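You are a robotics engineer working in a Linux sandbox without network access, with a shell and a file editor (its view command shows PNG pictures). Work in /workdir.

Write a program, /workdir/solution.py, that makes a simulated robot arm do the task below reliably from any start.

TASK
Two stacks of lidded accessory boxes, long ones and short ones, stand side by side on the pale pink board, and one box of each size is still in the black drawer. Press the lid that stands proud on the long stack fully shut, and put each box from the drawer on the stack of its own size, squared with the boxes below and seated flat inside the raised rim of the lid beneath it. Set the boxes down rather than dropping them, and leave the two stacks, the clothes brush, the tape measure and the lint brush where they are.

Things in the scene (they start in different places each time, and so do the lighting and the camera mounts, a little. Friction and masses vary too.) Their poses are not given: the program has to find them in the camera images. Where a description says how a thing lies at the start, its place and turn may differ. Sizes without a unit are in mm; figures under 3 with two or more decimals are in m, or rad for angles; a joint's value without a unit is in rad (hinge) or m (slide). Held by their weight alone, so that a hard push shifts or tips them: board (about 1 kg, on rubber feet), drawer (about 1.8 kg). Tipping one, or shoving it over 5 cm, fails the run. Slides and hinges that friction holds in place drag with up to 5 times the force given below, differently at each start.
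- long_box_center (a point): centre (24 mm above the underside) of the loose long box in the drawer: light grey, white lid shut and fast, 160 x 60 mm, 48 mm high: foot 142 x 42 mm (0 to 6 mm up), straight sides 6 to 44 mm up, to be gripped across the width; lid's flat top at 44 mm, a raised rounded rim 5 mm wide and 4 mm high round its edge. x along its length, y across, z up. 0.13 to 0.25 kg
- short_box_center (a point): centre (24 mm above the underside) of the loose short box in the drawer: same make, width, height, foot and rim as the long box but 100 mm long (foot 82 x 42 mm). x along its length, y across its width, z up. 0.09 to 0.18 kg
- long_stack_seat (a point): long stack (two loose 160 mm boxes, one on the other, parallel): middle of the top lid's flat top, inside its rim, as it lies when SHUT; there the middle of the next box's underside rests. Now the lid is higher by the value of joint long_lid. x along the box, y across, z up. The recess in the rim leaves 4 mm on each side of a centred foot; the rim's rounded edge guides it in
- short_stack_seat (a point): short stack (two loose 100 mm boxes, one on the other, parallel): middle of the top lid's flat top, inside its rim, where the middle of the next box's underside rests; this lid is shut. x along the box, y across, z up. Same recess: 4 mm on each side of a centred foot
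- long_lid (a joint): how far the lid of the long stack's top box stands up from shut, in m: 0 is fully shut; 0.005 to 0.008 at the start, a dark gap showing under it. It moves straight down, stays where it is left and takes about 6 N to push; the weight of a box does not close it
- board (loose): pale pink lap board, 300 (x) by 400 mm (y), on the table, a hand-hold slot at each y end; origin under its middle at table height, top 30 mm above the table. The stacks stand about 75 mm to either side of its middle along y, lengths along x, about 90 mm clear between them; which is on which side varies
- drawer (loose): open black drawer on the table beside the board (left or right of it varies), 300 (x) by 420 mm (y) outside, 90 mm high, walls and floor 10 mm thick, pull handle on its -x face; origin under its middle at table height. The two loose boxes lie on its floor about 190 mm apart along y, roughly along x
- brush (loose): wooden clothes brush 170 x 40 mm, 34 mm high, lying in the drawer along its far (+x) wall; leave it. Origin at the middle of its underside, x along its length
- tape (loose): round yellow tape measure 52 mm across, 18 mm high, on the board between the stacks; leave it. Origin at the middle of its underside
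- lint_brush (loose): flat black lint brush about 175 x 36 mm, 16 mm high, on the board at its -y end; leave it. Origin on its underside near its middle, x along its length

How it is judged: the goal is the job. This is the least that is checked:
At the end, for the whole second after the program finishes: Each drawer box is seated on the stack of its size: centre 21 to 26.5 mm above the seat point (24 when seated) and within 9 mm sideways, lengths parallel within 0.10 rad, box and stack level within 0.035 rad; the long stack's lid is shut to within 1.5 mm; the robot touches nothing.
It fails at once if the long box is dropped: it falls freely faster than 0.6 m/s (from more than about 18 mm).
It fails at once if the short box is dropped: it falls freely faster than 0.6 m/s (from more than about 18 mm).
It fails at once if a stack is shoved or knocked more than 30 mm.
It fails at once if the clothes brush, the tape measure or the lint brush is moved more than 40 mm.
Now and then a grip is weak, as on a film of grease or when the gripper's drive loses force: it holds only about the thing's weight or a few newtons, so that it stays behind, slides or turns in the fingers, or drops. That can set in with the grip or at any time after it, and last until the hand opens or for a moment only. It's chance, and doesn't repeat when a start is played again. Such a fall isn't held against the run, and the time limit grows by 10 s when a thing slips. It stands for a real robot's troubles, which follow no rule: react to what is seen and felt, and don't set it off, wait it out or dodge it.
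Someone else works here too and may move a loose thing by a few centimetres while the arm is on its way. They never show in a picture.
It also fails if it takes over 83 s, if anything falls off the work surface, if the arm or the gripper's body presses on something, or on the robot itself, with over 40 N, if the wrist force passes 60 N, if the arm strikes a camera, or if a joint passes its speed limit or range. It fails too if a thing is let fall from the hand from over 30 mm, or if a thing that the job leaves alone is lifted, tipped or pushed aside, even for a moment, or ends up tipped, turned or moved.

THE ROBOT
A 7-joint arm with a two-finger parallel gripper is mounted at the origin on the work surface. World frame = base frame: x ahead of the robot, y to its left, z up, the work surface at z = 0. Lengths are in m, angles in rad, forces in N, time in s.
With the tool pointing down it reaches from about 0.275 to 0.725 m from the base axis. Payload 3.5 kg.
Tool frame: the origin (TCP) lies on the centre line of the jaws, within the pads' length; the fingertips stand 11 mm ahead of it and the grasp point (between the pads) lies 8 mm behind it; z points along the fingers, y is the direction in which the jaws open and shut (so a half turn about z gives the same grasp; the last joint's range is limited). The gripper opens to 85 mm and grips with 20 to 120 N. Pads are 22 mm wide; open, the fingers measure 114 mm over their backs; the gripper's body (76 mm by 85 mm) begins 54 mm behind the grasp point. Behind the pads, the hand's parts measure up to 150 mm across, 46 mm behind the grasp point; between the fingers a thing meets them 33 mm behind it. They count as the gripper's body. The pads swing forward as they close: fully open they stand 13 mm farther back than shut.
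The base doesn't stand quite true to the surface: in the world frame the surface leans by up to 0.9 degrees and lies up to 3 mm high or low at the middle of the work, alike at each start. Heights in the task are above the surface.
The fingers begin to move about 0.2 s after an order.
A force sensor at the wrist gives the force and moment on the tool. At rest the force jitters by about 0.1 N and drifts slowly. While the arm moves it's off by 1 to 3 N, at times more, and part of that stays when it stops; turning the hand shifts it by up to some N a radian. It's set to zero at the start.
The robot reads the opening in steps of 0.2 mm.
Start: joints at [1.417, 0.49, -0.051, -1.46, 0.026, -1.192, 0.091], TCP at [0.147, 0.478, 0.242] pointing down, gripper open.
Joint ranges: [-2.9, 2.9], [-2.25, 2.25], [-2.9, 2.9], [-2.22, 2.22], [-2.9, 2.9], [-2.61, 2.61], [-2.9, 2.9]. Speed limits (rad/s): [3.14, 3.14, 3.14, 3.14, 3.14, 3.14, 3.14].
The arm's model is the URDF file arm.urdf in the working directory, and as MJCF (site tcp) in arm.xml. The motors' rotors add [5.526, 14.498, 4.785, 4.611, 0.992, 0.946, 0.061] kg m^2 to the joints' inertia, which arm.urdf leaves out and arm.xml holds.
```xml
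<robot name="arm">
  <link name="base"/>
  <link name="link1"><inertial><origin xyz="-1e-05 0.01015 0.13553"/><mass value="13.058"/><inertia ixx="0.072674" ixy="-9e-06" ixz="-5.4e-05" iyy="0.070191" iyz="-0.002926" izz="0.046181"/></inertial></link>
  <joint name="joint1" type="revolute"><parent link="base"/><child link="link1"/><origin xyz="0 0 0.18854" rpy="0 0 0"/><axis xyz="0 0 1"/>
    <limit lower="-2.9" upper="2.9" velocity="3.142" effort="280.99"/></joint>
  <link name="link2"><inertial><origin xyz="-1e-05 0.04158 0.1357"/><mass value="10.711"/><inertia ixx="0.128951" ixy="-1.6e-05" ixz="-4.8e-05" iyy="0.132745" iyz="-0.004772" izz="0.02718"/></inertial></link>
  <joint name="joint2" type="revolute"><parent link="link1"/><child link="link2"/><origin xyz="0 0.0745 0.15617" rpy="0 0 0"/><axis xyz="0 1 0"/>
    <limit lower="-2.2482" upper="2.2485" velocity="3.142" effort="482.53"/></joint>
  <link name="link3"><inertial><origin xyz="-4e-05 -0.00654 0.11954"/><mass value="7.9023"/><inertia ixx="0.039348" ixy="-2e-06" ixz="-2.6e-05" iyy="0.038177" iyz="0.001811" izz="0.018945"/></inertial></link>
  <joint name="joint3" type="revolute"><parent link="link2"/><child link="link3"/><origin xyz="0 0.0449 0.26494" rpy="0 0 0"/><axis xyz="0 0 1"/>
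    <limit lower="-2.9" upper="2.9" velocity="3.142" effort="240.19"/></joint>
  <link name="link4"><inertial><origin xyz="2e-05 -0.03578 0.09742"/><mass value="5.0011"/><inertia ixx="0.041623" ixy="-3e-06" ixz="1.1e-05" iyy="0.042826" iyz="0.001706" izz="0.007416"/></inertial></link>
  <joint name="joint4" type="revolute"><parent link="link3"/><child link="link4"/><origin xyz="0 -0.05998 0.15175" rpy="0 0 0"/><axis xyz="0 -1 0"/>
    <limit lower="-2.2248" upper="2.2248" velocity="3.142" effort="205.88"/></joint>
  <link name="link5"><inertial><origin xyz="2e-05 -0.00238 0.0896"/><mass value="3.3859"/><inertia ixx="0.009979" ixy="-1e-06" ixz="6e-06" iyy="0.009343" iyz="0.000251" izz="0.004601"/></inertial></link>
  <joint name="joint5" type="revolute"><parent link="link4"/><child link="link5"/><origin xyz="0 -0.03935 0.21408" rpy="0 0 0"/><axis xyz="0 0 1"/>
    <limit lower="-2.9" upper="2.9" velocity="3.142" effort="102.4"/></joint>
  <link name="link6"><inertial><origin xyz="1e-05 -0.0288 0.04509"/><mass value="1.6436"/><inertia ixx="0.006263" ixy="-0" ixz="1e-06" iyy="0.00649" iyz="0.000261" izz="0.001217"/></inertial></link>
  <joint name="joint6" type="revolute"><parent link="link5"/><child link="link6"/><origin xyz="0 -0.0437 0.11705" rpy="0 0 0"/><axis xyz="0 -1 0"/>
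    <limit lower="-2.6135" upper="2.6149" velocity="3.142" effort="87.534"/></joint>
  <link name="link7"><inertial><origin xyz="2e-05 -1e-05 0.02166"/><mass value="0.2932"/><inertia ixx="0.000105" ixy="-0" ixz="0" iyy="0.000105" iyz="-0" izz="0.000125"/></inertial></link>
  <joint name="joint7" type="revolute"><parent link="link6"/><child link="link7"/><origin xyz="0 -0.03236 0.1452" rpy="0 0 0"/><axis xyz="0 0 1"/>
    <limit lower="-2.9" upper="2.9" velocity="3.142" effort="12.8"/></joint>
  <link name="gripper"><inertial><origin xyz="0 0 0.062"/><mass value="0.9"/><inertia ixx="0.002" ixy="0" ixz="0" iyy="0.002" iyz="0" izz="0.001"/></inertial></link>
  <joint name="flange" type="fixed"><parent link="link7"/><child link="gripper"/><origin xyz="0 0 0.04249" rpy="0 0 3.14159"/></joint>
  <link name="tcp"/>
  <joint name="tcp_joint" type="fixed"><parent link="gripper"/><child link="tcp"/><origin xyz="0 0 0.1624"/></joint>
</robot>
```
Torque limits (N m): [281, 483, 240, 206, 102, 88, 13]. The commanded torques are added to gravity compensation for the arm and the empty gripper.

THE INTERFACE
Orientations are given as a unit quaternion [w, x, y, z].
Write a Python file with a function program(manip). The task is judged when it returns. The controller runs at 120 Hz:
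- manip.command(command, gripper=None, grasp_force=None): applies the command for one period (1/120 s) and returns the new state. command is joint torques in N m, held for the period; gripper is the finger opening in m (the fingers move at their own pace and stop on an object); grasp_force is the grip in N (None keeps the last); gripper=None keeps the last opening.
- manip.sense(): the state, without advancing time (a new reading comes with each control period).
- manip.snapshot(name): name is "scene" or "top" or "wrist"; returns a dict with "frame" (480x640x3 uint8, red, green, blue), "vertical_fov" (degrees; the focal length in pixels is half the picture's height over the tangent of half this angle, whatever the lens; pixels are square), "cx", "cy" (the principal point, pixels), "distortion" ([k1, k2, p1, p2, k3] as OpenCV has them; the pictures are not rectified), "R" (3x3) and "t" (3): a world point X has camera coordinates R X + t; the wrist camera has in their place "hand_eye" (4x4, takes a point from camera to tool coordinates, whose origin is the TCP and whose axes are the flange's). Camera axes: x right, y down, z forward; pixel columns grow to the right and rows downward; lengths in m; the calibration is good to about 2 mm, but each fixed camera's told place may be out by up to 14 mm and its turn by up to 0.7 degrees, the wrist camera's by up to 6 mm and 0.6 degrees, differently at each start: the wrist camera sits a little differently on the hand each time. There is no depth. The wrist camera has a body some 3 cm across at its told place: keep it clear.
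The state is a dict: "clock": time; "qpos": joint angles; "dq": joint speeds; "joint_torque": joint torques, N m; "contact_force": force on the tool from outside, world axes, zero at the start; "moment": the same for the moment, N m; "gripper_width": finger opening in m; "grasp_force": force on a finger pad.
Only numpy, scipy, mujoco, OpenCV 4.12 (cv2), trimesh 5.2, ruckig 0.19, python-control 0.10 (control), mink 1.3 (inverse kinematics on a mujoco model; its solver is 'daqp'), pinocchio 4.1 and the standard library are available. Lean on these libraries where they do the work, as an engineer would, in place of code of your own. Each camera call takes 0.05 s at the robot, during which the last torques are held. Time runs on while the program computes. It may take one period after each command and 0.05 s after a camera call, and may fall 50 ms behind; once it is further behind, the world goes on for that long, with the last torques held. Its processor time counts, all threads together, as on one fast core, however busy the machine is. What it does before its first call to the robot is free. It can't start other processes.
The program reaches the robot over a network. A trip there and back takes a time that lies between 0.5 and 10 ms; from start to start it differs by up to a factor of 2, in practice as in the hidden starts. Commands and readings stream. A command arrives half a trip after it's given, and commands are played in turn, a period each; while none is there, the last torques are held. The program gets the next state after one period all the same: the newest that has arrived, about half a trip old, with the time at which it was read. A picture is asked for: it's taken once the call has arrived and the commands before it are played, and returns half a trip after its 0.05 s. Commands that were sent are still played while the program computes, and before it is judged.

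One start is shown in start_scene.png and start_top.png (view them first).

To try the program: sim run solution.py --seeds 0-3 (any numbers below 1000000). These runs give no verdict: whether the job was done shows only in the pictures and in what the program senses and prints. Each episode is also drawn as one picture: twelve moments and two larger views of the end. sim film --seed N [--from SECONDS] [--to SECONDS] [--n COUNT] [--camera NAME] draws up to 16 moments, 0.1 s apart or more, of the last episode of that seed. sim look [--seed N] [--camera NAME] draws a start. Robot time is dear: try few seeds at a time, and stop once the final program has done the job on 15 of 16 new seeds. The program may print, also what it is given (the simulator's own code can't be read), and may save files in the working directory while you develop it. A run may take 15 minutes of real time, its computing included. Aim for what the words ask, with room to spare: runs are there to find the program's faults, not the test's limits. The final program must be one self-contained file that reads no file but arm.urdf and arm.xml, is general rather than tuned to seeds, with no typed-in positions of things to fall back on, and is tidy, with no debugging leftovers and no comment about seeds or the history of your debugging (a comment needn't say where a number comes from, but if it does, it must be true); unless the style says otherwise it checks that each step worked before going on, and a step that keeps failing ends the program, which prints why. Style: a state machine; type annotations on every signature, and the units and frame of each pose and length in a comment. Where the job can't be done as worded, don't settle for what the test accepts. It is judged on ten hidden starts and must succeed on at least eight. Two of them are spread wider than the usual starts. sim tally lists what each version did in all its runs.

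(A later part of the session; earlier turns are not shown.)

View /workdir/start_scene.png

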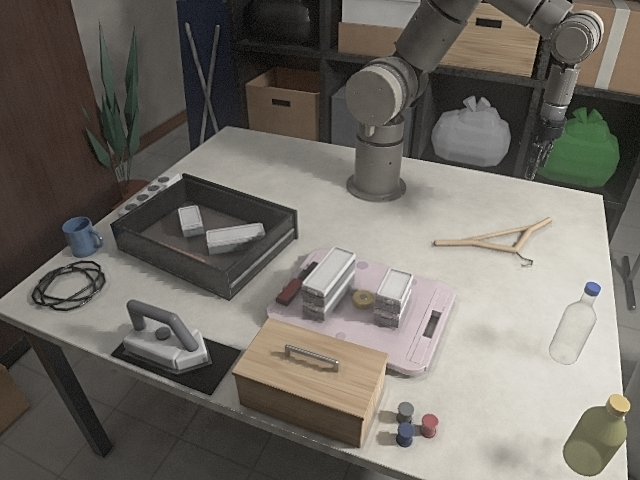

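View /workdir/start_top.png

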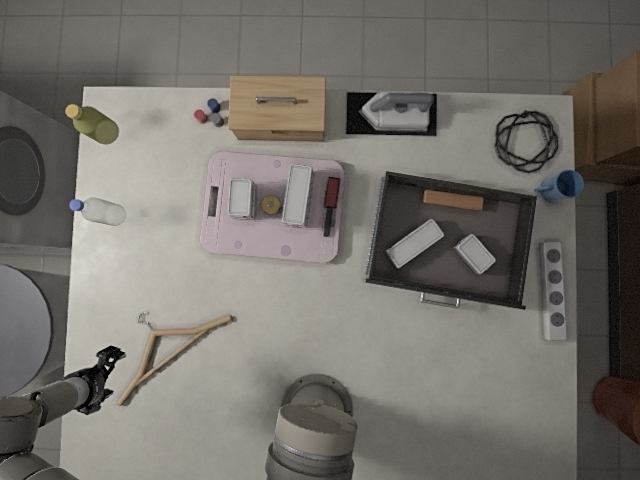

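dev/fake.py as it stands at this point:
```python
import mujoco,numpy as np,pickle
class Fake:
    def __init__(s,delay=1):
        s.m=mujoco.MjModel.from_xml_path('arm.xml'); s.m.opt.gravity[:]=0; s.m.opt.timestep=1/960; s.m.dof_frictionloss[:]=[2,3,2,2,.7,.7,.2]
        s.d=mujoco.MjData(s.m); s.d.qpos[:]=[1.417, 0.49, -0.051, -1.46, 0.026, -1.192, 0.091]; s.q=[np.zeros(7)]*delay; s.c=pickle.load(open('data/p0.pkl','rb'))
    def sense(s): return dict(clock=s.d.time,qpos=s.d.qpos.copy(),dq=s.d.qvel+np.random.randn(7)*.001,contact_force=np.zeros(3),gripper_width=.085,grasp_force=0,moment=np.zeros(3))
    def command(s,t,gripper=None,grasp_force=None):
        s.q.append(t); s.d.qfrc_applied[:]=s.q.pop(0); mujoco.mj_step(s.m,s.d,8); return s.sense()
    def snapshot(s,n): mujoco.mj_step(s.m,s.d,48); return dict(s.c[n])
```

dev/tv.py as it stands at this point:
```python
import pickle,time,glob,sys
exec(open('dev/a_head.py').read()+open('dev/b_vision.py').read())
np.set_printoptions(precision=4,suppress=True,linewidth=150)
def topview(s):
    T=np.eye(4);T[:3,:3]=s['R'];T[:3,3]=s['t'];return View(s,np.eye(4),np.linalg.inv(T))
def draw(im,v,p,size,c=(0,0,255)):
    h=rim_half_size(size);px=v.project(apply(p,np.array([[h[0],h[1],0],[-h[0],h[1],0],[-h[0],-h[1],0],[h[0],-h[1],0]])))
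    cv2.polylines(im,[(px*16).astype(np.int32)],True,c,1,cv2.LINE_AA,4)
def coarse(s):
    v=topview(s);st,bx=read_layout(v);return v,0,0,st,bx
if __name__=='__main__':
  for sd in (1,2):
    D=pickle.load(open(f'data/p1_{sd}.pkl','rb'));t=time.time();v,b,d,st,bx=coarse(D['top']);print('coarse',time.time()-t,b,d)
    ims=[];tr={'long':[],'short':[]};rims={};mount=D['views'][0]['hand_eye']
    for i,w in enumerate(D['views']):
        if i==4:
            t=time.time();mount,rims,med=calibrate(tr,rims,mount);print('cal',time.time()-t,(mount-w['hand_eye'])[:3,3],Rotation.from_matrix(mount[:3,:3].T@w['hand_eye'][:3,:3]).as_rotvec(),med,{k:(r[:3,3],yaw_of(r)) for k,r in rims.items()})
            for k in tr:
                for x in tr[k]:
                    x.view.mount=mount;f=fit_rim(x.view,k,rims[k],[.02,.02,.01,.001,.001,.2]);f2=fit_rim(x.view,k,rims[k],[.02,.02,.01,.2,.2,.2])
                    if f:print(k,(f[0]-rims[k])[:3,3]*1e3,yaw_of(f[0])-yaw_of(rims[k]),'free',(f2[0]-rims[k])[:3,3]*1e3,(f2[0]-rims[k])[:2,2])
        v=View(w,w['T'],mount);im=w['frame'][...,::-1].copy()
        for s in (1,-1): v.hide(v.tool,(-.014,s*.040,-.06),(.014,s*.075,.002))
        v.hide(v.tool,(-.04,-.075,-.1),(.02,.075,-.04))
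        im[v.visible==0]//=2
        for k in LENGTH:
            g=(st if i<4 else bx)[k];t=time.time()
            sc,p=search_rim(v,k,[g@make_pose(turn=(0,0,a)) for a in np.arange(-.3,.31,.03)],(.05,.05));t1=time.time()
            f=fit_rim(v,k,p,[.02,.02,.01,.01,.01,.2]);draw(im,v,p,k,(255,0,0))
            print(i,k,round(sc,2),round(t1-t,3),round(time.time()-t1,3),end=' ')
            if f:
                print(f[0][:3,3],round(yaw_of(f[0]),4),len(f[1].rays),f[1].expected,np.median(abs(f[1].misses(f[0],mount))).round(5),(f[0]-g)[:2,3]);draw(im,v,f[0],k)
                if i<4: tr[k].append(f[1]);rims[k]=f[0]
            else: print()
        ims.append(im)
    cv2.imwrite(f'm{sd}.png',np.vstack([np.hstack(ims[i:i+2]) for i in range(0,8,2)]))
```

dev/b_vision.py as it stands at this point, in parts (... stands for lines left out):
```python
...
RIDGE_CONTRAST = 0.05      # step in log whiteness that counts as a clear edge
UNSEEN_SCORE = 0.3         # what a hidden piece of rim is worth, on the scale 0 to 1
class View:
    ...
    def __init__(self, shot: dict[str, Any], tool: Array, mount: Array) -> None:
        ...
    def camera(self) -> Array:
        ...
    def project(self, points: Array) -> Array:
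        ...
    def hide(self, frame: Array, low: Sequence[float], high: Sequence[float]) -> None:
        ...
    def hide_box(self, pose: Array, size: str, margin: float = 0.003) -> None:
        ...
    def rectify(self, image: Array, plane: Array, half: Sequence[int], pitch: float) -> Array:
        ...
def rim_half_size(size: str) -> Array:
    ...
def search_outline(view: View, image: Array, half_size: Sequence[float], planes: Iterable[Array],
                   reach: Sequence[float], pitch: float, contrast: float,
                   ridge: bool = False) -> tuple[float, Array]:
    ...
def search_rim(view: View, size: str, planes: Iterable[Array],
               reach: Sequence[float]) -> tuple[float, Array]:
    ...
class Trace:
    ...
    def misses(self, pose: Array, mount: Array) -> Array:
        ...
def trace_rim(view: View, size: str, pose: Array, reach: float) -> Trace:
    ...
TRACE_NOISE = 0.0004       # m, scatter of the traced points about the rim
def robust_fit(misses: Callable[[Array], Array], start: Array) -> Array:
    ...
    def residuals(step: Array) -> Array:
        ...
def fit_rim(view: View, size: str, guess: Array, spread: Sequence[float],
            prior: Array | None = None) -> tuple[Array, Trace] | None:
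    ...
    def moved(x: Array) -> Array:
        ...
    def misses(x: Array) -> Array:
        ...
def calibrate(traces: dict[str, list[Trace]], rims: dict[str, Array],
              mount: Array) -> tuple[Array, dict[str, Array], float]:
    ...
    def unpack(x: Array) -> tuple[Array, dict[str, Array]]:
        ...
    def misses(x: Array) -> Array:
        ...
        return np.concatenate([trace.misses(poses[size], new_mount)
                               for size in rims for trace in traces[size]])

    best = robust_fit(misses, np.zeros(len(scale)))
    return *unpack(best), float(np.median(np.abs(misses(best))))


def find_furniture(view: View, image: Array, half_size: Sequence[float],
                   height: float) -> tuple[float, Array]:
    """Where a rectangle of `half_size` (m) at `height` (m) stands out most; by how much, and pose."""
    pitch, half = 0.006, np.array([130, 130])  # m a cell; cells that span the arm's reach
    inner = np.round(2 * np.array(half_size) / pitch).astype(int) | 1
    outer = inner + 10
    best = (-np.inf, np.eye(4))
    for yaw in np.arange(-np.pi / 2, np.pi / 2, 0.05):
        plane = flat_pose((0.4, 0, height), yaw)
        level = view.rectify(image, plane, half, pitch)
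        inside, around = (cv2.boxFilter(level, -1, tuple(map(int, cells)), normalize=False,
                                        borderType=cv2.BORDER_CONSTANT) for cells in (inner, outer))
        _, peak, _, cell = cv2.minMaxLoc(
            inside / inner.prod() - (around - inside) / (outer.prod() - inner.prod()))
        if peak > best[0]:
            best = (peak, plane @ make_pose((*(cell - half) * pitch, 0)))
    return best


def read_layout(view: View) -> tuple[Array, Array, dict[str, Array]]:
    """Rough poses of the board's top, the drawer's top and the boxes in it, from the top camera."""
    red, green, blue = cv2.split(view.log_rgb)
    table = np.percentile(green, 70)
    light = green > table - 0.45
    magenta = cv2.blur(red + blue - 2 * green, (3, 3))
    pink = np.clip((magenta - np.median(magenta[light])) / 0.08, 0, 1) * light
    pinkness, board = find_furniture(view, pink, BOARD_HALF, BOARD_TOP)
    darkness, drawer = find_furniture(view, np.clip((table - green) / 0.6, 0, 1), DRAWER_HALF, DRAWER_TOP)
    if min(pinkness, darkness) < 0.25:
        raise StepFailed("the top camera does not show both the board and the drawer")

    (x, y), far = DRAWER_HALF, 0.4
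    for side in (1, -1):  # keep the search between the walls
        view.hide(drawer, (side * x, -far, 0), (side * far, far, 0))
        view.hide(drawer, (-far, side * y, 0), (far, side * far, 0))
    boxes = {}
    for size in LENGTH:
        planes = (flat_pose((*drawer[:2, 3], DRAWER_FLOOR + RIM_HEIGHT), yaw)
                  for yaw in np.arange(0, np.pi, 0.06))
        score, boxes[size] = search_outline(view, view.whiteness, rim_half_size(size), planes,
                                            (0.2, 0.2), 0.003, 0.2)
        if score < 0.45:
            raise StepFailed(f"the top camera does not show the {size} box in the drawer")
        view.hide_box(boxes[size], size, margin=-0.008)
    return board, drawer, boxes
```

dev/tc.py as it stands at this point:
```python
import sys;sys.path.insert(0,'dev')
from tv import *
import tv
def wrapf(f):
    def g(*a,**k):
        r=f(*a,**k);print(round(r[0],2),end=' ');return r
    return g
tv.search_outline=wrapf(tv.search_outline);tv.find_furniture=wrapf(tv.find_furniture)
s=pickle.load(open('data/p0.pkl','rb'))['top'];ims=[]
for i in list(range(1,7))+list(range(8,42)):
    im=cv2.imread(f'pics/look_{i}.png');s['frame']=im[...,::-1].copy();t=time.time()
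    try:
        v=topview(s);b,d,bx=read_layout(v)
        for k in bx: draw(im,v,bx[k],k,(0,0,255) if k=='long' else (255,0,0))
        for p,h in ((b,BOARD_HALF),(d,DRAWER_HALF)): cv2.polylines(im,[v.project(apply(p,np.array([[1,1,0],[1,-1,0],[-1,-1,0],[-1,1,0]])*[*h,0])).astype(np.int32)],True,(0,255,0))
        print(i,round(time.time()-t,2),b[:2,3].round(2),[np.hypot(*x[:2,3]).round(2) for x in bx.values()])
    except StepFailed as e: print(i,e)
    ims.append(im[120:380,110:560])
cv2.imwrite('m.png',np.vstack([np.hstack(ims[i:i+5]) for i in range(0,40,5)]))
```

```bash
cd /workdir; python3 - <<'E'
s=open('dev/b_vision.py').read()
a=s.index('def find_furniture');b=s.index('    (x, y), far')
s=s[:a]+'''TABLE_MIDDLE = (0.4, 0.0)  # m, world xy: middle of the arm's working area, where searches are centred


def find_board(view: View) -> Array:
    """Rough pose of the board's top: the board-sized rectangle that is pinkest against its border."""
    red, green, blue = cv2.split(view.log_rgb)
    light = green > np.percentile(green, 70) - 0.45
    magenta = cv2.blur(red + blue - 2 * green, (3, 3))
    pink = np.clip((magenta - np.median(magenta[light])) / 0.08, 0, 1) * light
    pitch, half = 0.006, np.array([130, 130])  # m a cell; cells that span the arm's reach
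    inner = np.round(2 * np.array(BOARD_HALF) / pitch).astype(int) | 1
    outer = inner + 10
    best = (-np.inf, np.eye(4))
    for yaw in np.arange(-np.pi / 2, np.pi / 2, 0.05):
        plane = flat_pose((*TABLE_MIDDLE, BOARD_TOP), yaw)
        level = view.rectify(pink, plane, half, pitch)
        inside, around = (cv2.boxFilter(level, -1, tuple(map(int, cells)), normalize=False,
                                        borderType=cv2.BORDER_CONSTANT) for cells in (inner, outer))
        _, peak, _, cell = cv2.minMaxLoc(
            inside / inner.prod() - (around - inside) / (outer.prod() - inner.prod()))
        if peak > best[0]:
            best = (peak, plane @ make_pose((*(cell - half) * pitch, 0)))
    if best[0] < 0.15:
        raise StepFailed("the top camera does not show the board")
    return best[1]


def find_drawer(view: View) -> tuple[Array, dict[str, Array]]:
    """Rough poses of the drawer's top and, by size, of the boxes in it."""
    planes = (flat_pose((*TABLE_MIDDLE, DRAWER_TOP), yaw) for yaw in np.arange(-1.2, 1.2, 0.05))
    score, drawer = search_outline(view, -view.log_rgb[..., 1], np.array(DRAWER_HALF) - 0.004,
                                   planes, (0.5, 0.55), 0.008, 0.5)
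    if score < 0.3:
        raise StepFailed("the top camera does not show the drawer")
'''+s[b:].replace('return board, drawer, boxes','return drawer, boxes')
open('dev/b_vision.py','w').write(s)
E
sed -i 's/;tv.find_furniture=.*//; s/b,d,bx=read_layout(v)/b=find_board(v);d,bx=find_drawer(v)/' dev/tc.py
cat > dev/c_arm.py <<'E'
# ------------------------------------------------------------------------------------------ arm

PERIOD = 1 / 120           # s
# The joints are elastic: much stiffer gains than these make the arm ring.
STIFFNESS = np.array([2200, 4500, 2000, 2000, 800, 800, 70.0])   # N m / rad
DAMPING = np.array([230, 500, 190, 190, 42, 40, 2.7])            # N m s / rad
INTEGRAL_RATE = 5.0                                              # 1 / s
DRY_FRICTION = np.array([4.5, 7.0, 4.0, 4.0, 1.9, 1.4, 0.22])    # N m
VISCOUS_FRICTION = np.array([4, 10, 3, 5, 0.5, 0.5, 0.16])       # N m s / rad
JOINT_SPEED = 2.6          # rad/s
FAST, SLOW, CREEP = 0.40, 0.12, 0.015  # m/s at the TCP
BUMP_FORCE = 18.0          # N: a move that meets this has run into something
GRIP_FORCE = 50.0          # N
OPEN = 0.085               # m between the pads
FINGERTIP = 0.011          # m along the tool's z, fingers shut


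def coordinates_of(tool: Array) -> Array:
    """World x, y, z (m), yaw, and lean about world x and y (rad) of a tool pointing roughly down.

    The yaw is within half a turn of the direction away from the base, as the last joint needs.
    """
    upright = tool @ FLIP
    axis = np.cross((0, 0, 1), upright[:3, 2])
    lean = axis * tilt_of(upright) / max(np.linalg.norm(axis), 1e-9)
    outward = np.arctan2(tool[1, 3], tool[0, 3])
    yaw = outward + wrap(yaw_of(make_pose(turn=-lean) @ upright) - outward)
    return np.r_[tool[:3, 3], yaw, lean[:2]]


def tool_at(coordinates: Sequence[float]) -> Array:
    """Tool pose for the six coordinates of `coordinates_of`."""
    x, y, z, yaw, *lean = coordinates
    return make_pose((x, y, z), (*lean, 0)) @ make_pose(turn=(0, 0, yaw)) @ FLIP


class Arm:
    """Moves the tool along straight lines under joint torque control, and works the gripper."""

    def __init__(self) -> None:
        self.model = mujoco.MjModel.from_xml_path("arm.xml")
        self.model.opt.gravity[:] = 0  # the robot compensates gravity itself
        self.data = mujoco.MjData(self.model)
        self.plan = mink.Configuration(self.model)  # where the joints should be
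        self.tool_task = mink.FrameTask("tcp", "site", 1.0, 0.5)
        self.elbow_task = mink.PostureTask(self.model, cost=[0, 0, 2e-3, 0, 0, 0, 0], gain=0.01)
        self.elbow_task.set_target(np.zeros(7))
        self.limits = [mink.ConfigurationLimit(self.model, min_distance_from_limits=0.05),
                       mink.VelocityLimit(self.model, {f"joint{i + 1}": JOINT_SPEED for i in range(7)})]
        self.planned_speed = np.zeros(7)  # rad/s
        self.integral = np.zeros(7)       # N m
        self.forces = deque(maxlen=12)    # N, world
        self.opening = OPEN               # m, as ordered

    def connect(self, manip: Any) -> None:
        """Take over the robot where it stands."""
        self.manip = manip
        self.state = manip.sense()
        self.forces.append(self.state["contact_force"])
        self.plan.update(self.state["qpos"])
        self.target = coordinates_of(self.tool())

    def tool(self) -> Array:
        """Measured pose of the tool."""
        self.data.qpos[:] = self.state["qpos"]
        mujoco.mj_kinematics(self.model, self.data)
        pose = make_pose(self.data.site("tcp").xpos)
        pose[:3, :3] = self.data.site("tcp").xmat.reshape(3, 3)
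        return pose

    def force(self, periods: int = 3) -> Array:
        """Force on the tool (N, world), averaged over the last periods."""
        return np.mean(list(self.forces)[-periods:], axis=0)

    @property
    def width(self) -> float:
        """Measured opening (m)."""
        return self.state["gripper_width"]

    def send(self, torque: Array) -> None:
        """Apply joint torques (N m) for one period."""
        self.state = self.manip.command(torque, gripper=self.opening, grasp_force=GRIP_FORCE)
        self.forces.append(self.state["contact_force"])

    def step(self, integrate: bool = True) -> None:
        """Drive the tool towards `target` for one period."""
        angles, speed = self.plan.q, self.planned_speed
        self.tool_task.set_target(mink.SE3.from_matrix(tool_at(self.target)))
        self.planned_speed = mink.solve_ik(self.plan, [self.tool_task, self.elbow_task], PERIOD,
                                           "daqp", damping=1e-5, limits=self.limits)
        self.plan.integrate_inplace(self.planned_speed, PERIOD)
        self.data.qpos[:], self.data.qvel[:] = angles, self.planned_speed
        self.data.qacc[:] = np.clip((self.planned_speed - speed) / PERIOD, -8, 8)
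        mujoco.mj_inverse(self.model, self.data)
        friction = (DRY_FRICTION * np.tanh(self.planned_speed / 0.008)
                    + VISCOUS_FRICTION * self.planned_speed)
        error = angles - 0.8 * PERIOD * speed - self.state["qpos"]  # the reading is a little old
        if integrate:
            self.integral = np.clip(self.integral + INTEGRAL_RATE * PERIOD * STIFFNESS * error,
                                    -1.5 * DRY_FRICTION, 1.5 * DRY_FRICTION)
        self.send(self.data.qfrc_inverse + friction + self.integral + STIFFNESS * error
                  + DAMPING * (speed - self.state["dq"]))

    def wait(self, seconds: float, until: Callable[[], bool] = lambda: False) -> bool:
        """Hold still; True if `until` came true first."""
        for _ in range(round(seconds / PERIOD)):
            self.step(integrate=False)
            if until():
                return True
        return False

    def move(self, goal: Array, speed: float = FAST, force: float = BUMP_FORCE,
             until: Callable[[], bool] = lambda: False) -> bool:
        """Move the tool to the pose `goal` at up to `speed` (m/s); True if it got there.

        It brakes and returns False once the force has changed by `force` (N) or `until` is true.
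        """
        motion, out = ruckig.InputParameter(6), ruckig.OutputParameter(6)
        motion.current_position, motion.target_position = self.target, coordinates_of(goal)
        motion.max_velocity = [speed] * 3 + [1.7, 0.6, 0.6]
        motion.max_acceleration = [1.1] * 3 + [4.5, 2.0, 2.0]
        motion.max_jerk = [7.0] * 3 + [25.0, 12.0, 12.0]
        motion.synchronization = ruckig.Synchronization.Phase
        generator, unloaded = ruckig.Ruckig(6, PERIOD), self.force(12)
        stopped, result = False, ruckig.Result.Working
        while result == ruckig.Result.Working:
            result = generator.update(motion, out)
            out.pass_to_input(motion)
            self.target = np.array(out.new_position)
            self.step()
            if not stopped and (until() or np.linalg.norm(self.force() - unloaded) > force):
                stopped = True
                motion.control_interface = ruckig.ControlInterface.Velocity
                motion.synchronization = ruckig.Synchronization.No
                motion.max_acceleration = [2.5] * 3 + [8.0] * 3
                motion.max_jerk = [40.0] * 3 + [100.0] * 3
        return not stopped

    def go(self, goal: Array, speed: float = FAST) -> None:
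        """Move the tool to the pose `goal` through what should be free space."""
        if not self.move(goal, speed):
            raise StepFailed("the hand ran into something")

    def at_height(self, height: float) -> Array:
        """The tool's target pose with its world z put at `height` (m)."""
        return tool_at([*self.target[:2], height, *self.target[3:]])

    def rise(self, height: float, speed: float = FAST) -> None:
        """Go straight up to `height` (m, world) unless the TCP is there already."""
        if self.target[2] < height - 0.002:
            self.move(self.at_height(height), speed, force=45.0)

    def lean_on(self, force: float, unloaded: float, lowest: float) -> bool:
        """Bring the upward force on the tool to `force` above `unloaded` (N) by moving along z.

        False if the TCP gets down to `lowest` (m, world) or the force will not settle.
        """
        settled = 0
        for _ in range(round(4.0 / PERIOD)):
            missing = force - (self.force()[2] - unloaded)
            self.target[2] -= np.clip(0.0012 * missing, -2 * CREEP, CREEP) * PERIOD
            self.step(integrate=False)
            settled = settled + 1 if abs(missing) < 1.5 else 0
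            if settled * PERIOD > 0.15 or self.tool()[2, 3] < lowest:
                break
        return settled * PERIOD > 0.15

    def set_fingers(self, opening: float) -> None:
        """Order `opening` (m) and wait until the fingers have reached it or stopped on something."""
        self.opening = opening
        widths = deque(maxlen=10)

        def still() -> bool:
            widths.append(self.width)
            return len(widths) == widths.maxlen and np.ptp(widths) < 0.0003

        if not self.wait(0.3, lambda: abs(self.width - opening) < 0.001):
            self.wait(1.5, still)

    def snapshot(self, camera: str) -> dict[str, Any]:
        """Let the arm come to rest and take a picture; joint friction holds it until the next step."""
        for _ in range(10):
            self.step()
        self.wait(0.3, lambda: np.abs(self.state["dq"]).max() < 0.006)
        self.send(np.zeros(7))
        shot = self.manip.snapshot(camera)
        self.send(np.zeros(7))
        return shot


E
cat > dev/d_job.py <<'E'
# ------------------------------------------------------------------------------------------ job

SURVEY_HEIGHT = 0.31       # m, world z of the TCP for looking at a whole board or drawer
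TRAVEL_HEIGHT = 0.205      # m, world z of the empty hand's TCP: above a finished stack
CARRY_CLEARANCE = 0.028    # m under a carried box
GRASP_DEPTH = 0.017        # m, TCP below the rim: the hand's wide parts stay above the drawer's walls
GRASP_OPENING = 0.074      # m
FINGER_SIZE = (0.022, 0.0145)  # m, tool x and y
PRESS_FORCE = 36.0         # N: more than the stiffest lid takes
TOUCH_FORCE = 3.5          # N
MAX_FAILURES = 3           # of one step with one box

# How far a pose may stray from what is expected: m along and rad about the box's x, y, z.
RESTING = (0.02, 0.02, 0.01, 0.004, 0.004, 0.2)
AT_KNOWN_HEIGHT = (0.02, 0.02, 0.0002, 0.004, 0.004, 0.2)
FALLEN = (0.02, 0.02, 0.02, 0.1, 0.1, 0.2)
IN_HAND = (0.02, 0.004, 0.01, 0.004, 0.2, 0.02)


class State(Enum):
    FIND_LAYOUT = auto()
    MEASURE_STACKS = auto()
    PRESS_LID = auto()
    CHOOSE_BOX = auto()
    GRASP = auto()
    LIFT = auto()
    CARRY = auto()
    SET_DOWN = auto()
    CHECK_STACKS = auto()
    PUT_BACK = auto()
    FIND_BOX = auto()
    DONE = auto()


class Slipped(StepFailed):
    """The box has moved in the fingers."""


class Lost(StepFailed):
    """The box is not where it was thought to be."""


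def facing_out(box: Array) -> Array:
    """The same box with its x axis pointing away from the base rather than towards it."""
    return box if box[:2, 0] @ box[:2, 3] >= 0 else box @ HALF_TURN


def levelled(pose: Array) -> Array:
    """`pose` without its tilt."""
    return flat_pose(pose[:3, 3], yaw_of(pose))


def raised(pose: Array, height: float) -> Array:
    """`pose` moved up by `height` (m, world z)."""
    return make_pose((0, 0, height)) @ pose


def viewpoint(place: Sequence[float], height: float, yaw: float, ahead: float = 0.03) -> Array:
    """Tool pose at `height` (m, world) that has `place` (m, world xy) `ahead` m along its x axis.

    It is drawn in towards the base where the arm would otherwise be stretched straight.
    """
    xy = np.array(place[:2]) - ahead * np.array([np.cos(yaw), np.sin(yaw)])
    radius = np.linalg.norm(xy)
    xy *= np.clip(radius, 0.3, np.sqrt(0.725 ** 2 - height ** 2)) / radius
    return flat_pose((*xy, height), yaw) @ FLIP


def turned(pose: Array, angle: float) -> list[Array]:
    """`pose` turned about its z axis by up to +-`angle` (rad), in steps fine enough for a search."""
    steps = round(angle / 0.035)
    return [pose @ make_pose(turn=(0, 0, 0.035 * i)) for i in range(-steps, steps + 1)]


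def gap_to(points: Array, box: Array, size: str) -> float:
    """Least level distance (m) from world `points` (m) to the outline of the box at `box`."""
    outside = np.abs(apply(np.linalg.inv(box), points)[:, :2]) - (LENGTH[size] / 2, WIDTH / 2)
    return float(np.linalg.norm(np.maximum(outside, 0), axis=1).min())


class Job:
    """The state machine. Each state's method does one step, checks it and names the next state."""

    def __init__(self, arm: Arm) -> None:
        self.arm = arm
        self.mount: Array | None = None     # wrist camera in the tool frame
        self.board = np.eye(4)              # rough pose of the board's top
        self.drawer = np.eye(4)             # rough pose of the drawer's top
        self.stacks: dict[str, Array] = {}  # pose of each stack as it stood, two boxes high
        self.boxes: dict[str, Array] = {}   # pose where each drawer box last rested
        self.stacked: set[str] = set()
        self.size = "long"                  # the box being worked on
        self.held = np.eye(4)               # that box in the tool frame
        self.held_bias = np.eye(4)          # box frame: corrects the camera's reading of `held`
        self.proud_lid: float | None = None  # m, world z of the long stack's lid when first touched
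        self.failures: Counter[tuple[State, str]] = Counter()

    def run(self) -> None:
        """Run the steps until the job is done or one of them keeps failing."""
        state = State.FIND_LAYOUT
        while state is not State.DONE:
            try:
                state = getattr(self, state.name.lower())()
            except StepFailed as failure:
                print(f"{self.arm.state['clock']:.1f} s, {state.name}: {failure}")
                self.failures[state, self.size] += 1
                if self.failures[state, self.size] > MAX_FAILURES:
                    print(f"Giving up: {state.name} keeps failing.")
                    return
                state = self.after_failure(state, failure)
        print("Done: the lid is shut and both boxes are on their stacks.")

    @staticmethod
    def after_failure(state: State, failure: StepFailed) -> State:
        """The state that puts a failure right."""
        if isinstance(failure, Lost):
            return State.FIND_BOX
        if state is State.LIFT:
            return State.PUT_BACK
        return {State.SET_DOWN: State.CARRY, State.GRASP: State.CHOOSE_BOX}.get(state, state)

    # -- seeing

    def look(self) -> View:
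        """A wrist camera view with the hand masked out."""
        shot = self.arm.snapshot("wrist")
        if self.mount is None:
            self.mount = np.array(shot["hand_eye"])
        view = View(shot, self.arm.tool(), self.mount)
        inner = self.arm.width / 2  # m; the blocks below are in the tool frame
        for side in (1, -1):
            view.hide(view.tool, (-0.014, side * inner, -0.06), (0.014, side * (inner + 0.022), 0.006))
            view.hide(view.tool, (-0.02, side * inner / 2, -0.09), (0.02, side * 0.085, -0.045))
        view.hide(view.tool, (-0.04, -0.075, -0.1), (0.014, 0.075, -0.06))
        return view

    @staticmethod
    def locate(view: View, size: str, guess: Array, spread: Sequence[float] = RESTING,
               reach: float = 0.06, angle: float = 0.45) -> tuple[Array, Trace] | None:
        """Pose and trace of a rim within `reach` (m) and `angle` (rad) of `guess`, if one is seen."""
        score, pose = search_rim(view, size, turned(guess, angle), (reach, reach))
        return fit_rim(view, size, pose, spread) if score > 0.4 else None

    def locate_stack(self, view: View, size: str) -> float:
        """Update the stack's pose; how far (m) it is from where it was."""
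        before = self.stacks[size]
        found = self.locate(view, size, before, AT_KNOWN_HEIGHT)
        if found is None:
            raise StepFailed(f"the {size} stack is not to be seen")
        self.stacks[size] = flat_pose((*found[0][:2, 3], before[2, 3]), yaw_of(found[0]))
        return float(np.linalg.norm((self.stacks[size] - before)[:2, 3]))

    def locate_box(self, view: View) -> Array:
        """Update and return the pose of the box being worked on."""
        found = self.locate(view, self.size, self.boxes[self.size])
        if found is None:
            raise Lost(f"the {self.size} box is not where it was")
        self.boxes[self.size] = found[0]
        return found[0]

    def holding(self) -> bool:
        """Whether the fingers are a box's width apart."""
        return abs(self.arm.width - WIDTH) < 0.006

    def check_hold(self, view: View) -> bool:
        """Update `held` from the view; whether the box is where it was in the fingers."""
        if not self.holding():
            raise Lost(f"the {self.size} box has slipped out of the fingers")
        expected = view.tool @ self.held
        planes = [expected @ make_pose((0, 0, -drop), (0, pitch, 0))
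                  for drop in np.arange(-0.008, 0.03, 0.004) for pitch in np.arange(-0.6, 0.61, 0.06)]
        found = fit_rim(view, self.size, expected, IN_HAND)
        if found is None or np.abs(found[0] - expected)[:3, 3].max() > 0.003:
            guess = search_rim(view, self.size, planes, (0.03, 0.003))[1]
            found = fit_rim(view, self.size, guess, IN_HAND)
        if found is None:
            raise Slipped(f"the {self.size} box cannot be made out in the fingers")
        change = np.linalg.inv(expected) @ found[0] @ self.held_bias
        steady = np.linalg.norm(change[:3, 3]) < 0.002 and tilt_of(change) < 0.035
        if not steady:
            self.held = self.held @ change
        return steady

    # -- planning

    def seat(self, size: str) -> Array:
        """Pose of a box seated on the stack of that size."""
        return raised(facing_out(self.stacks[size]), STACK_PITCH)

    def tool_for(self, box: Array) -> Array:
        """Tool pose that puts the held box at the pose `box`, as nearly as the hand may lean."""
        coordinates = coordinates_of(box @ np.linalg.inv(self.held))
        coordinates[4:] *= min(1.0, 0.4 / max(np.linalg.norm(coordinates[4:]), 1e-9))
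        tool = tool_at(coordinates)
        return make_pose((box - tool @ self.held)[:3, 3]) @ tool

    def finger_room(self, size: str, shift: float) -> float:
        """Room (m) around the open fingers for a grasp `shift` m from the box's middle along its x."""
        x, y = np.meshgrid(shift + np.linspace(-0.5, 0.5, 5) * FINGER_SIZE[0],
                           np.outer((1, -1), GRASP_OPENING / 2 + np.linspace(0, FINGER_SIZE[1], 3)))
        points = apply(self.boxes[size], np.c_[x.ravel(), y.ravel(), np.zeros(x.size)])
        neighbours = [*self.stacks.items(), *(item for item in self.boxes.items() if item[0] != size)]
        low = self.boxes[size][2, 3] - GRASP_DEPTH - FINGERTIP
        return min([1.0] + [gap_to(points, pose, name) for name, pose in neighbours if pose[2, 3] > low])

    def grasp_pose(self) -> Array:
        """Tool pose for gripping the box, as near to its middle as the fingers have room."""
        most = LENGTH[self.size] / 2 - 0.025
        shifts = sorted(np.arange(-10, 11) * most / 10, key=abs)
        shift = max(shifts, key=lambda x: min(self.finger_room(self.size, x), 0.004))
        return self.boxes[self.size] @ make_pose((shift, 0, -GRASP_DEPTH)) @ FLIP

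    def travel(self, goal: Array) -> None:
        """Take the empty hand up, across and down to the pose `goal`."""
        self.arm.rise(TRAVEL_HEIGHT)
        self.arm.go(raised(goal, max(TRAVEL_HEIGHT - goal[2, 3], 0)))
        if goal[2, 3] < TRAVEL_HEIGHT:
            self.arm.go(goal)

    def lower_onto(self, box: Array) -> None:
        """Lower the held box until it rests, which should be at the pose `box`."""
        tool = self.tool_for(box)
        if self.arm.move(raised(tool, 0.008), 0.2, 2 * TOUCH_FORCE):
            self.arm.wait(0.1)
            self.arm.move(raised(tool, -0.004), CREEP, TOUCH_FORCE)

    # -- states

    def find_layout(self) -> State:
        """Find the board, the drawer and its boxes with the top camera."""
        shot = self.arm.snapshot("top")
        to_camera = make_pose(shot["t"])
        to_camera[:3, :3] = shot["R"]
        view = View(shot, np.eye(4), np.linalg.inv(to_camera))
        self.board = find_board(view)
        self.drawer, self.boxes = find_drawer(view)
        self.arm.rise(SURVEY_HEIGHT - 0.02)
        return State.MEASURE_STACKS

    def tell_stacks_apart(self, view: View) -> dict[str, Array]:
        """Rough poses of the two stacks on the board."""
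        shut = STACK_PITCH + RIM_HEIGHT  # m above the board
        layouts = [{size: search_rim(
            view, size, turned(self.board @ make_pose((0, sign * side * STACK_SPACING, shut + gap)), 0.4),
            (0.09, 0.07)) for size, sign, gap in (("long", 1, LID_GAP), ("short", -1, 0))}
            for side in (1, -1)]
        best = max(layouts, key=lambda layout: layout["long"][0] * layout["short"][0])
        return {size: pose for size, (_, pose) in best.items()}

    def measure_stacks(self) -> State:
        """Look at the stacks with the hand turned three ways; fit them and the camera's mount."""
        middle = self.board[:2, 3]
        outward = np.arctan2(middle[1], middle[0])
        traces: dict[str, list[Trace]] = {size: [] for size in LENGTH}
        rims: dict[str, Array] = {}
        for turn in (0.0, 1.3, -1.3):
            self.travel(viewpoint(middle, SURVEY_HEIGHT, outward + turn))
            view = self.look()
            rims = rims or self.tell_stacks_apart(view)
            for size in LENGTH:
                found = self.locate(view, size, rims[size], reach=0.02, angle=0.07)
                if found is not None:
                    rims[size] = found[0]
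                    traces[size].append(found[1])
                elif turn == 0:
                    raise StepFailed(f"the {size} stack is not to be seen")
            middle = (rims["long"] + rims["short"])[:2, 3] / 2
        if sum(map(len, traces.values())) < 5:
            raise StepFailed("the stacks were not seen from enough sides")
        mount, rims, miss = calibrate(traces, rims, self.mount)
        if miss > TRACE_NOISE:
            raise StepFailed("the views of the stacks do not agree")
        self.mount, self.stacks = mount, rims
        return State.PRESS_LID

    def press_lid(self) -> State:
        """Press the middle of the long stack's lid with shut fingertips until it will go no further."""
        arm = self.arm
        lid_to_tcp = FINGERTIP - (RIM_HEIGHT - STACK_PITCH)  # m, TCP above the rim when touching

        def over_lid(gap: float) -> Array:
            return raised(facing_out(self.stacks["long"]), lid_to_tcp + gap) @ FLIP

        arm.opening = OPEN
        self.travel(over_lid(TRAVEL_HEIGHT - over_lid(0)[2, 3]))
        self.locate_stack(self.look(), "long")
        arm.opening = 0.0
        arm.go(over_lid(0.012), SLOW)
        arm.set_fingers(0.0)
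        arm.wait(0.1)
        unloaded = arm.force(12)[2]
        if arm.move(over_lid(-0.012), CREEP, TOUCH_FORCE):
            raise StepFailed("the fingers did not meet the lid")
        touched = arm.tool()[2, 3]
        if self.proud_lid is None:
            self.proud_lid = touched
        force = PRESS_FORCE + 3.0 * min(self.failures[State.PRESS_LID, self.size], 2)
        firm = arm.lean_on(force, unloaded, touched - 0.014)
        arm.lean_on(TOUCH_FORCE, unloaded, touched - 0.014)
        shut = arm.tool()[2, 3]
        arm.rise(shut + 0.02)
        arm.opening = OPEN
        arm.rise(TRAVEL_HEIGHT)
        arm.set_fingers(OPEN)
        if not firm or self.proud_lid - shut < 0.0035:
            raise StepFailed(f"the lid went down only {(self.proud_lid - shut) * 1000:.1f} mm")

        # The lid's height as felt, against its height as seen, tells the camera's place along z.
        self.stacks["long"][2, 3] -= self.proud_lid - shut
        if self.locate_stack(self.look(), "long") > 0.012:
            self.stacks["long"][2, 3] += self.proud_lid - shut
            raise StepFailed("the stack was not under the fingers")
        error = shut - lid_to_tcp - self.stacks["long"][2, 3]
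        self.mount = make_pose((0, 0, -error)) @ self.mount
        self.stacks = {size: raised(pose, error) for size, pose in self.stacks.items()}
        return State.CHOOSE_BOX

    def choose_box(self) -> State:
        """Fill the stack far from the drawer first, unless its box is hemmed in by the other."""
        def merit(size: str) -> tuple[bool, int, float]:
            return (self.finger_room(size, 0) > 0.003, -(self.failures[State.GRASP, size] // 2),
                    np.linalg.norm((self.stacks[size] - self.drawer)[:2, 3]))

        waiting = [size for size in LENGTH if size not in self.stacked]
        if not waiting:
            return State.DONE
        self.size = max(waiting, key=merit)
        return State.GRASP

    def grasp(self) -> State:
        """Look at the box from above and again from just over it, then grip it across its width."""
        arm, size = self.arm, self.size
        box = self.boxes[size] = facing_out(self.boxes[size])
        arm.opening = GRASP_OPENING
        height = max(TRAVEL_HEIGHT, box[2, 3] + 0.08)
        if np.linalg.norm(arm.target[:2] - box[:2, 3]) > 0.04 or arm.target[2] > height:
            self.travel(viewpoint(box[:2, 3], height, yaw_of(box), ahead=0))
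            view = self.look()
            self.locate_box(view)
            for other in set(LENGTH) - {size} - self.stacked:
                found = self.locate(view, other, self.boxes[other])
                self.boxes[other] = self.boxes[other] if found is None else found[0]
        for _ in range(3):
            planned = self.grasp_pose()
            arm.go(planned @ make_pose((0, 0, -GRASP_DEPTH - 0.022)), 0.3)
            box = self.locate_box(self.look())
            if np.abs(self.grasp_pose() - planned)[:2, 3].max() < 0.004:
                break
        if not arm.move(self.grasp_pose(), 0.07, 2 * TOUCH_FORCE):
            arm.rise(height)
            raise StepFailed(f"the fingers met something beside the {size} box")
        arm.set_fingers(0.0)

        view = self.look()
        resting = self.locate(view, size, box, RESTING, 0.05, 0.1) if self.holding() else None
        in_hand = None if resting is None else fit_rim(view, size, resting[0], IN_HAND)
        if in_hand is None or abs((np.linalg.inv(box) @ resting[0])[0, 3]) > 0.012:
            arm.set_fingers(GRASP_OPENING)
            arm.rise(height)
            raise StepFailed(f"the fingers did not close on the middle of the {size} box")
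        self.boxes[size] = resting[0]
        self.held = np.linalg.inv(view.tool) @ resting[0]
        self.held_bias = np.linalg.inv(in_hand[0]) @ resting[0]
        return State.LIFT

    def carry_height(self, start: Array, end: Array) -> float:
        """World z (m) of a box's rim that clears everything between two poses."""
        path = np.linspace(start[:2, 3], end[:2, 3], 30)
        tops = [pose[2, 3] + STACK_PITCH * (size in self.stacked
                                            and np.linalg.norm(path - pose[:2, 3], axis=1).min() < 0.2)
                for size, pose in self.stacks.items()]
        return max(tops) + RIM_RADIUS + CARRY_CLEARANCE + RIM_HEIGHT

    def beside_stack(self) -> Array:
        """Pose of the carried box from which the camera sees past it to its stack."""
        seat, box = self.seat(self.size), self.boxes[self.size]
        side = np.copysign(0.1, (np.linalg.inv(seat) @ self.drawer)[1, 3])
        beside = seat @ make_pose((-0.035, side, 0))
        beside[2, 3] = self.carry_height(box, beside)
        return beside

    def lift(self) -> State:
        """Lift the box a little and then to carrying height, and see each time that it came along."""
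        box = self.boxes[self.size]
        for rise in (0.015, self.beside_stack()[2, 3] - box[2, 3]):
            self.arm.move(self.tool_for(raised(box, rise)), 0.25, until=lambda: not self.holding())
            if not self.check_hold(self.look()):
                raise Slipped(f"the {self.size} box slips in the fingers")
        return State.CARRY

    def put_back(self) -> State:
        """Set a badly held box down where it came from, to grip it afresh."""
        box = self.boxes[self.size]
        self.lower_onto(box)
        self.arm.set_fingers(GRASP_OPENING)
        self.arm.rise(box[2, 3] + 0.03)
        return State.GRASP

    def carry(self) -> State:
        """Bring the box beside its stack and measure both there."""
        beside = self.tool_for(self.beside_stack())
        self.arm.rise(beside[2, 3])
        if not self.arm.move(beside, until=lambda: not self.holding()) and self.holding():
            raise StepFailed("the carried box ran into something")
        view = self.look()
        if not self.check_hold(view):
            print(f"The {self.size} box has moved in the fingers; allowing for it.")
        view.hide_box(view.tool @ self.held, self.size)
        self.locate_stack(view, self.size)
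        return State.SET_DOWN

    def set_down(self) -> State:
        """Lower the box into the rim by feel, and let go only if it is seated."""
        arm, seat = self.arm, self.seat(self.size)
        above = self.tool_for(raised(seat, self.beside_stack()[2, 3] - seat[2, 3]))
        if not arm.move(above, until=lambda: not self.holding()):
            raise (StepFailed if self.holding() else Lost)("the box did not get over its stack")
        self.lower_onto(seat)
        view = self.look()
        self.check_hold(view)
        error = np.linalg.inv(seat) @ view.tool @ self.held
        # After a second look at the stack, a small excess in height is not taken for the rim.
        too_high = 0.006 if self.failures[State.SET_DOWN, self.size] else 0.003
        if (np.abs(error[:2, 3]).max() > 0.004 or not -0.0035 < error[2, 3] < too_high
                or tilt_of(error) > 0.08):
            raise StepFailed(f"the box is off its seat by {np.round(error[:3, 3] * 1000, 1)} mm")
        arm.set_fingers(OPEN)
        self.boxes[self.size] = seat
        self.stacked.add(self.size)
        return State.CHECK_STACKS

    def check_stacks(self) -> State:
        """See that each box put down so far lies squarely in the rim below it."""
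        self.arm.rise(self.seat(self.size)[2, 3] + 0.03)
        seats = [self.seat(size) for size in self.stacked]
        self.arm.go(viewpoint(np.mean(seats, axis=0)[:2, 3], 0.21 + 0.05 * len(seats), yaw_of(seats[0])))
        view = self.look()
        for size in sorted(self.stacked):
            found = self.locate(view, size, self.seat(size))
            error = None if found is None else np.linalg.inv(self.seat(size)) @ found[0]
            if error is None or np.abs(error[:3, 3]).max() > 0.005 or abs(yaw_of(error)) > 0.06:
                self.size = size
                self.stacked.remove(size)
                raise Lost(f"the {size} box is not seated on its stack")
        return State.CHOOSE_BOX

    def find_box(self) -> State:
        """Look for a box that has fallen or been moved, on whatever it may have come to rest."""
        arm, size = self.arm, self.size
        arm.set_fingers(OPEN)
        place = arm.target[:2]
        self.travel(viewpoint(place, SURVEY_HEIGHT, np.arctan2(place[1], place[0])))
        view = self.look()
        raise StepFailed(f"the {size} box is not to be seen lid up")


def program(manip: Any) -> None:
    """Entry point."""
    arm = Arm()
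    arm.connect(manip)
    Job(arm).run()
E
cat > dev/z_log.py <<'E'

# ---- development logging
import pickle as _p, os as _os, time as _t
_prog=program
def program(manip):
    np.set_printoptions(precision=4,suppress=True,linewidth=170)
    L=[];S=[];ev=[];J={}
    _send=Arm.send
    def send(s,t):
        _send(s,t);st=s.state;L.append(np.r_[st['clock'],s.target,st['qpos'],st['contact_force'],st['gripper_width'],st['grasp_force'],t,st['moment']])
    Arm.send=send
    _look=Job.look
    def look(j):
        v=_look(j);S[-1].update(T=v.tool,mount=v.mount,width=j.arm.width,held=j.held,bias=j.held_bias,size=j.size,stacks={k:x.copy() for k,x in j.stacks.items()},boxes=dict(j.boxes),board=j.board,drawer=j.drawer,stacked=set(j.stacked));return v
    Job.look=look
    _snap=Arm.snapshot
    def snap(a,c):
        s=_snap(a,c);S.append(dict(s,name=c,clock=a.state['clock'],state=ev[-1][1]));return s
    Arm.snapshot=snap
    def wrap_(n):
        f=getattr(Job,n)
        def g(j):
            ev.append((j.arm.state['clock'],n));J['j']=j;return f(j)
        setattr(Job,n,g)
    for st in State:
        if st is not State.DONE: wrap_(st.name.lower())
    import sys
    def mm(T): return np.r_[T[:3,3]*1e3,Rotation.from_matrix(T[:3,:3]).as_rotvec()*1e3].round(1)
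    global _dbg
    def _dbg(n,l):
        c=round(J['j'].arm.state['clock'],1)
        if n=='cal': print(c,'cal',(l['mount']-l['self'].mount)[:3,3]*1e3,round(l['miss']*1e3,2),[len(x) for x in l['traces'].values()],{k:x[:3,3] for k,x in l['rims'].items()})
        if n=='lid': print(c,'lid travel %.1f zerr %.1f long-short %.1f'%((l['self'].proud_lid-l['shut'])*1e3,l['error']*1e3,(l['self'].stacks['long']-l['self'].stacks['short'])[2,3]*1e3))
        if n=='grasp': print(c,l['size'],'held',mm(FLIP@l['self'].held),'bias',mm(l['self'].held_bias)[[2,4]],'w',round(l['arm'].width,4))
        if n=='hold' and (not l['steady'] or VERBOSE): print(c,'  hold',mm(l['change']))
        if n=='seat': print(c,'  seat',mm(l['error']))
        if n=='check': print(c,'  check',l['size'],None if l['error'] is None else mm(l['error']))
        if n=='stack' and (VERBOSE or np.linalg.norm((l['self'].stacks[l['size']]-l['before'])[:2,3])>.002): print(c,'  stack',l['size'],mm(np.linalg.inv(l['before'])@l['found'][0]))
        if n=='box':
            d=mm(np.linalg.inv(l['self'].boxes[l['self'].size])@l['found'][0])
            if VERBOSE or np.abs(d[:2]).max()>2 and J.get('seen')==l['self'].size or np.abs(d[:2]).max()>28: print(c,'  box',d)
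            J['seen']=l['self'].size
    try: _prog(manip)
    finally:
        n='%d_%d'%(_t.time()%100000,_os.getpid()%1000)
        print('log',n); _p.dump(dict(L=np.array(L),S=S,ev=ev),open(f'data/r_{n}.pkl','wb'))
VERBOSE=True
E
cat > dev/build.py <<'E'
s=''.join(open(f'dev/{n}.py').read() for n in ('a_head','b_vision','c_arm','d_job'))
open('solution.py','w').write(s)
for tag,line in dict(cal='        if miss > TRACE_NOISE',lid='        self.mount = make_pose((0, 0, -error))',grasp='        return State.LIFT',hold='        if not steady:',seat='        # After a second look',check='            if error is None or',stack='        return float(np.linalg.norm((self.stacks[size] - before)',box='        self.boxes[self.size] = found[0]').items():
    if s.count(line)!=1: print('no hook',tag);continue
    s=s.replace(line,' '*(len(line)-len(line.lstrip()))+f'_dbg("{tag}",locals())\n'+line)
open('dev/logged.py','w').write(s+open('dev/z_log.py').read())
E
cat > dev/ta.py <<'E'
import sys;sys.path[:0]=['dev','.']
from solution import *
import fake,time
f=fake.Fake(1);f.m.dof_frictionloss[:]=[5,8,4.5,4.3,2.1,1.5,.25];a=Arm();a.connect(f)
for g in [viewpoint((.66,-.3),.31,-.4),viewpoint((.66,-.3),.31,.9),viewpoint((.3,.2),.31,-.7),flat_pose((.36,0,.04),1.5)@FLIP,flat_pose((.71,0,.18),1.5)@FLIP,make_pose((.5,0,.1),(0,.3,0))@FLIP]:
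    t=f.d.time;print(a.move(g),round(f.d.time-t,2),end=' ');a.snapshot('wrist');print((a.tool()-g)[:3,3].round(5),a.state['qpos'].round(2))
n=[0]
def u(): n[0]+=1;return n[0]>60
t=f.d.time;print(a.move(flat_pose((.5,.4,.2),0)@FLIP,until=u),f.d.time-t,a.target)
E
export OMP_NUM_THREADS=1;python3 dev/build.py; python3 dev/ta.py; python3 dev/tc.py | cut -c1-50
```

```text
True 2.4 [ 0.00014  0.00028 -0.00044] [-0.32  0.94 -0.11 -0.45  0.09 -1.76  0.03]
True 1.32 [ 2.0e-05  1.3e-04 -3.0e-05] [-0.39  0.89  0.02 -0.51 -0.02 -1.74 -1.28]
True 1.81 [-0.00017  0.0003   0.     ] [ 1.14  0.2  -0.36 -1.69  0.07 -1.26  1.46]
True 1.86 [7.e-05 4.e-05 4.e-04] [ 0.15  0.57  0.01 -2.17 -0.02 -0.4  -1.32]
True 1.4 [ 6.0e-05  7.0e-05 -1.8e-04] [-0.03  1.    0.36 -0.62 -0.3  -1.54 -1.32]
True 1.44 [-0.00041  0.00032 -0.00036] [ 0.14  0.91 -0.08 -1.21  0.09 -1.33  0.04]
False 0.7333333333339169 [ 5.00000000e-01  1.44464406e-01  1.29839596e-01 -1.26613380e-16
 -4.13445496e-99  2.09019396e-01]
0.64 0.81 0.85 1 0.73 [0.37 0.25] [np.float64(0.61
0.61 0.82 0.81 2 0.63 [ 0.52 -0.23] [np.float64(0.
0.57 0.8 0.83 3 0.6 [0.41 0.23] [np.float64(0.62),
0.57 0.77 0.75 4 0.67 [ 0.55 -0.21] [np.float64(0.
0.61 0.82 0.85 5 0.5 [0.46 0.35] [np.float64(0.45)
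0.59 0.76 0.8 6 0.59 [ 0.47 -0.3 ] [np.float64(0.5
0.63 0.79 0.84 8 0.69 [0.56 0.22] [np.float64(0.46
0.62 0.83 0.8 9 0.71 [ 0.5 -0.3] [np.float64(0.63)
0.56 0.79 0.84 10 0.67 [0.58 0.33] [np.float64(0.4
0.58 0.73 0.78 11 0.73 [ 0.58 -0.15] [np.float64(0
0.63 0.8 0.86 12 0.64 [ 0.39 -0.34] [np.float64(0.
0.57 0.82 0.78 13 0.57 [0.46 0.21] [np.float64(0.5
0.54 0.79 0.77 14 0.51 [0.56 0.26] [np.float64(0.5
0.63 0.82 0.82 15 0.54 [0.52 0.37] [np.float64(0.4
0.53 0.72 0.77 16 0.63 [ 0.52 -0.34] [np.float64(0
0.6 0.77 0.82 17 0.59 [0.41 0.15] [np.float64(0.63
0.54 0.76 0.75 18 0.63 [ 0.57 -0.23] [np.float64(0
0.6 0.82 0.78 19 0.73 [0.55 0.15] [np.float64(0.53
0.58 0.8 0.83 20 0.73 [0.5  0.34] [np.float64(0.61
0.54 0.83 0.74 21 0.53 [0.54 0.27] [np.float64(0.4
0.54 0.72 0.75 22 0.56 [ 0.49 -0.23] [np.float64(0
0.64 0.78 0.75 23 0.56 [0.5  0.27] [np.float64(0.4
0.58 0.79 0.78 24 0.51 [ 0.56 -0.17] [np.float64(0
0.6 0.81 0.84 25 0.47 [0.48 0.2 ] [np.float64(0.63
0.48 0.78 0.77 26 0.57 [ 0.43 -0.2 ] [np.float64(0
0.5 0.78 0.79 27 0.52 [ 0.57 -0.19] [np.float64(0.
0.6 0.83 0.79 28 0.55 [0.44 0.28] [np.float64(0.51
0.6 0.83 0.8 29 0.5 [ 0.59 -0.29] [np.float64(0.45
0.61 0.8 0.84 30 0.48 [ 0.4  -0.35] [np.float64(0.
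0.51 0.78 0.75 31 0.71 [ 0.44 -0.22] [np.float64(0
0.49 0.76 0.81 32 0.57 [0.43 0.24] [np.float64(0.6
0.63 0.76 0.83 33 0.49 [0.47 0.17] [np.float64(0.6
0.62 0.73 0.83 34 0.5 [0.5  0.22] [np.float64(0.68
0.54 0.76 0.73 35 0.55 [ 0.51 -0.2 ] [np.float64(0
0.57 0.78 0.74 36 0.53 [0.49 0.24] [np.float64(0.4
0.59 0.8 0.79 37 0.53 [ 0.4  -0.31] [np.float64(0.
0.62 0.77 0.8 38 0.52 [0.55 0.13] [np.float64(0.53
0.51 0.78 0.78 39 0.54 [ 0.49 -0.3 ] [np.float64(0
0.59 0.84 0.82 40 0.5 [0.5  0.32] [np.float64(0.55
0.56 0.82 0.75 41 0.49 [0.54 0.21] [np.float64(0.6
```

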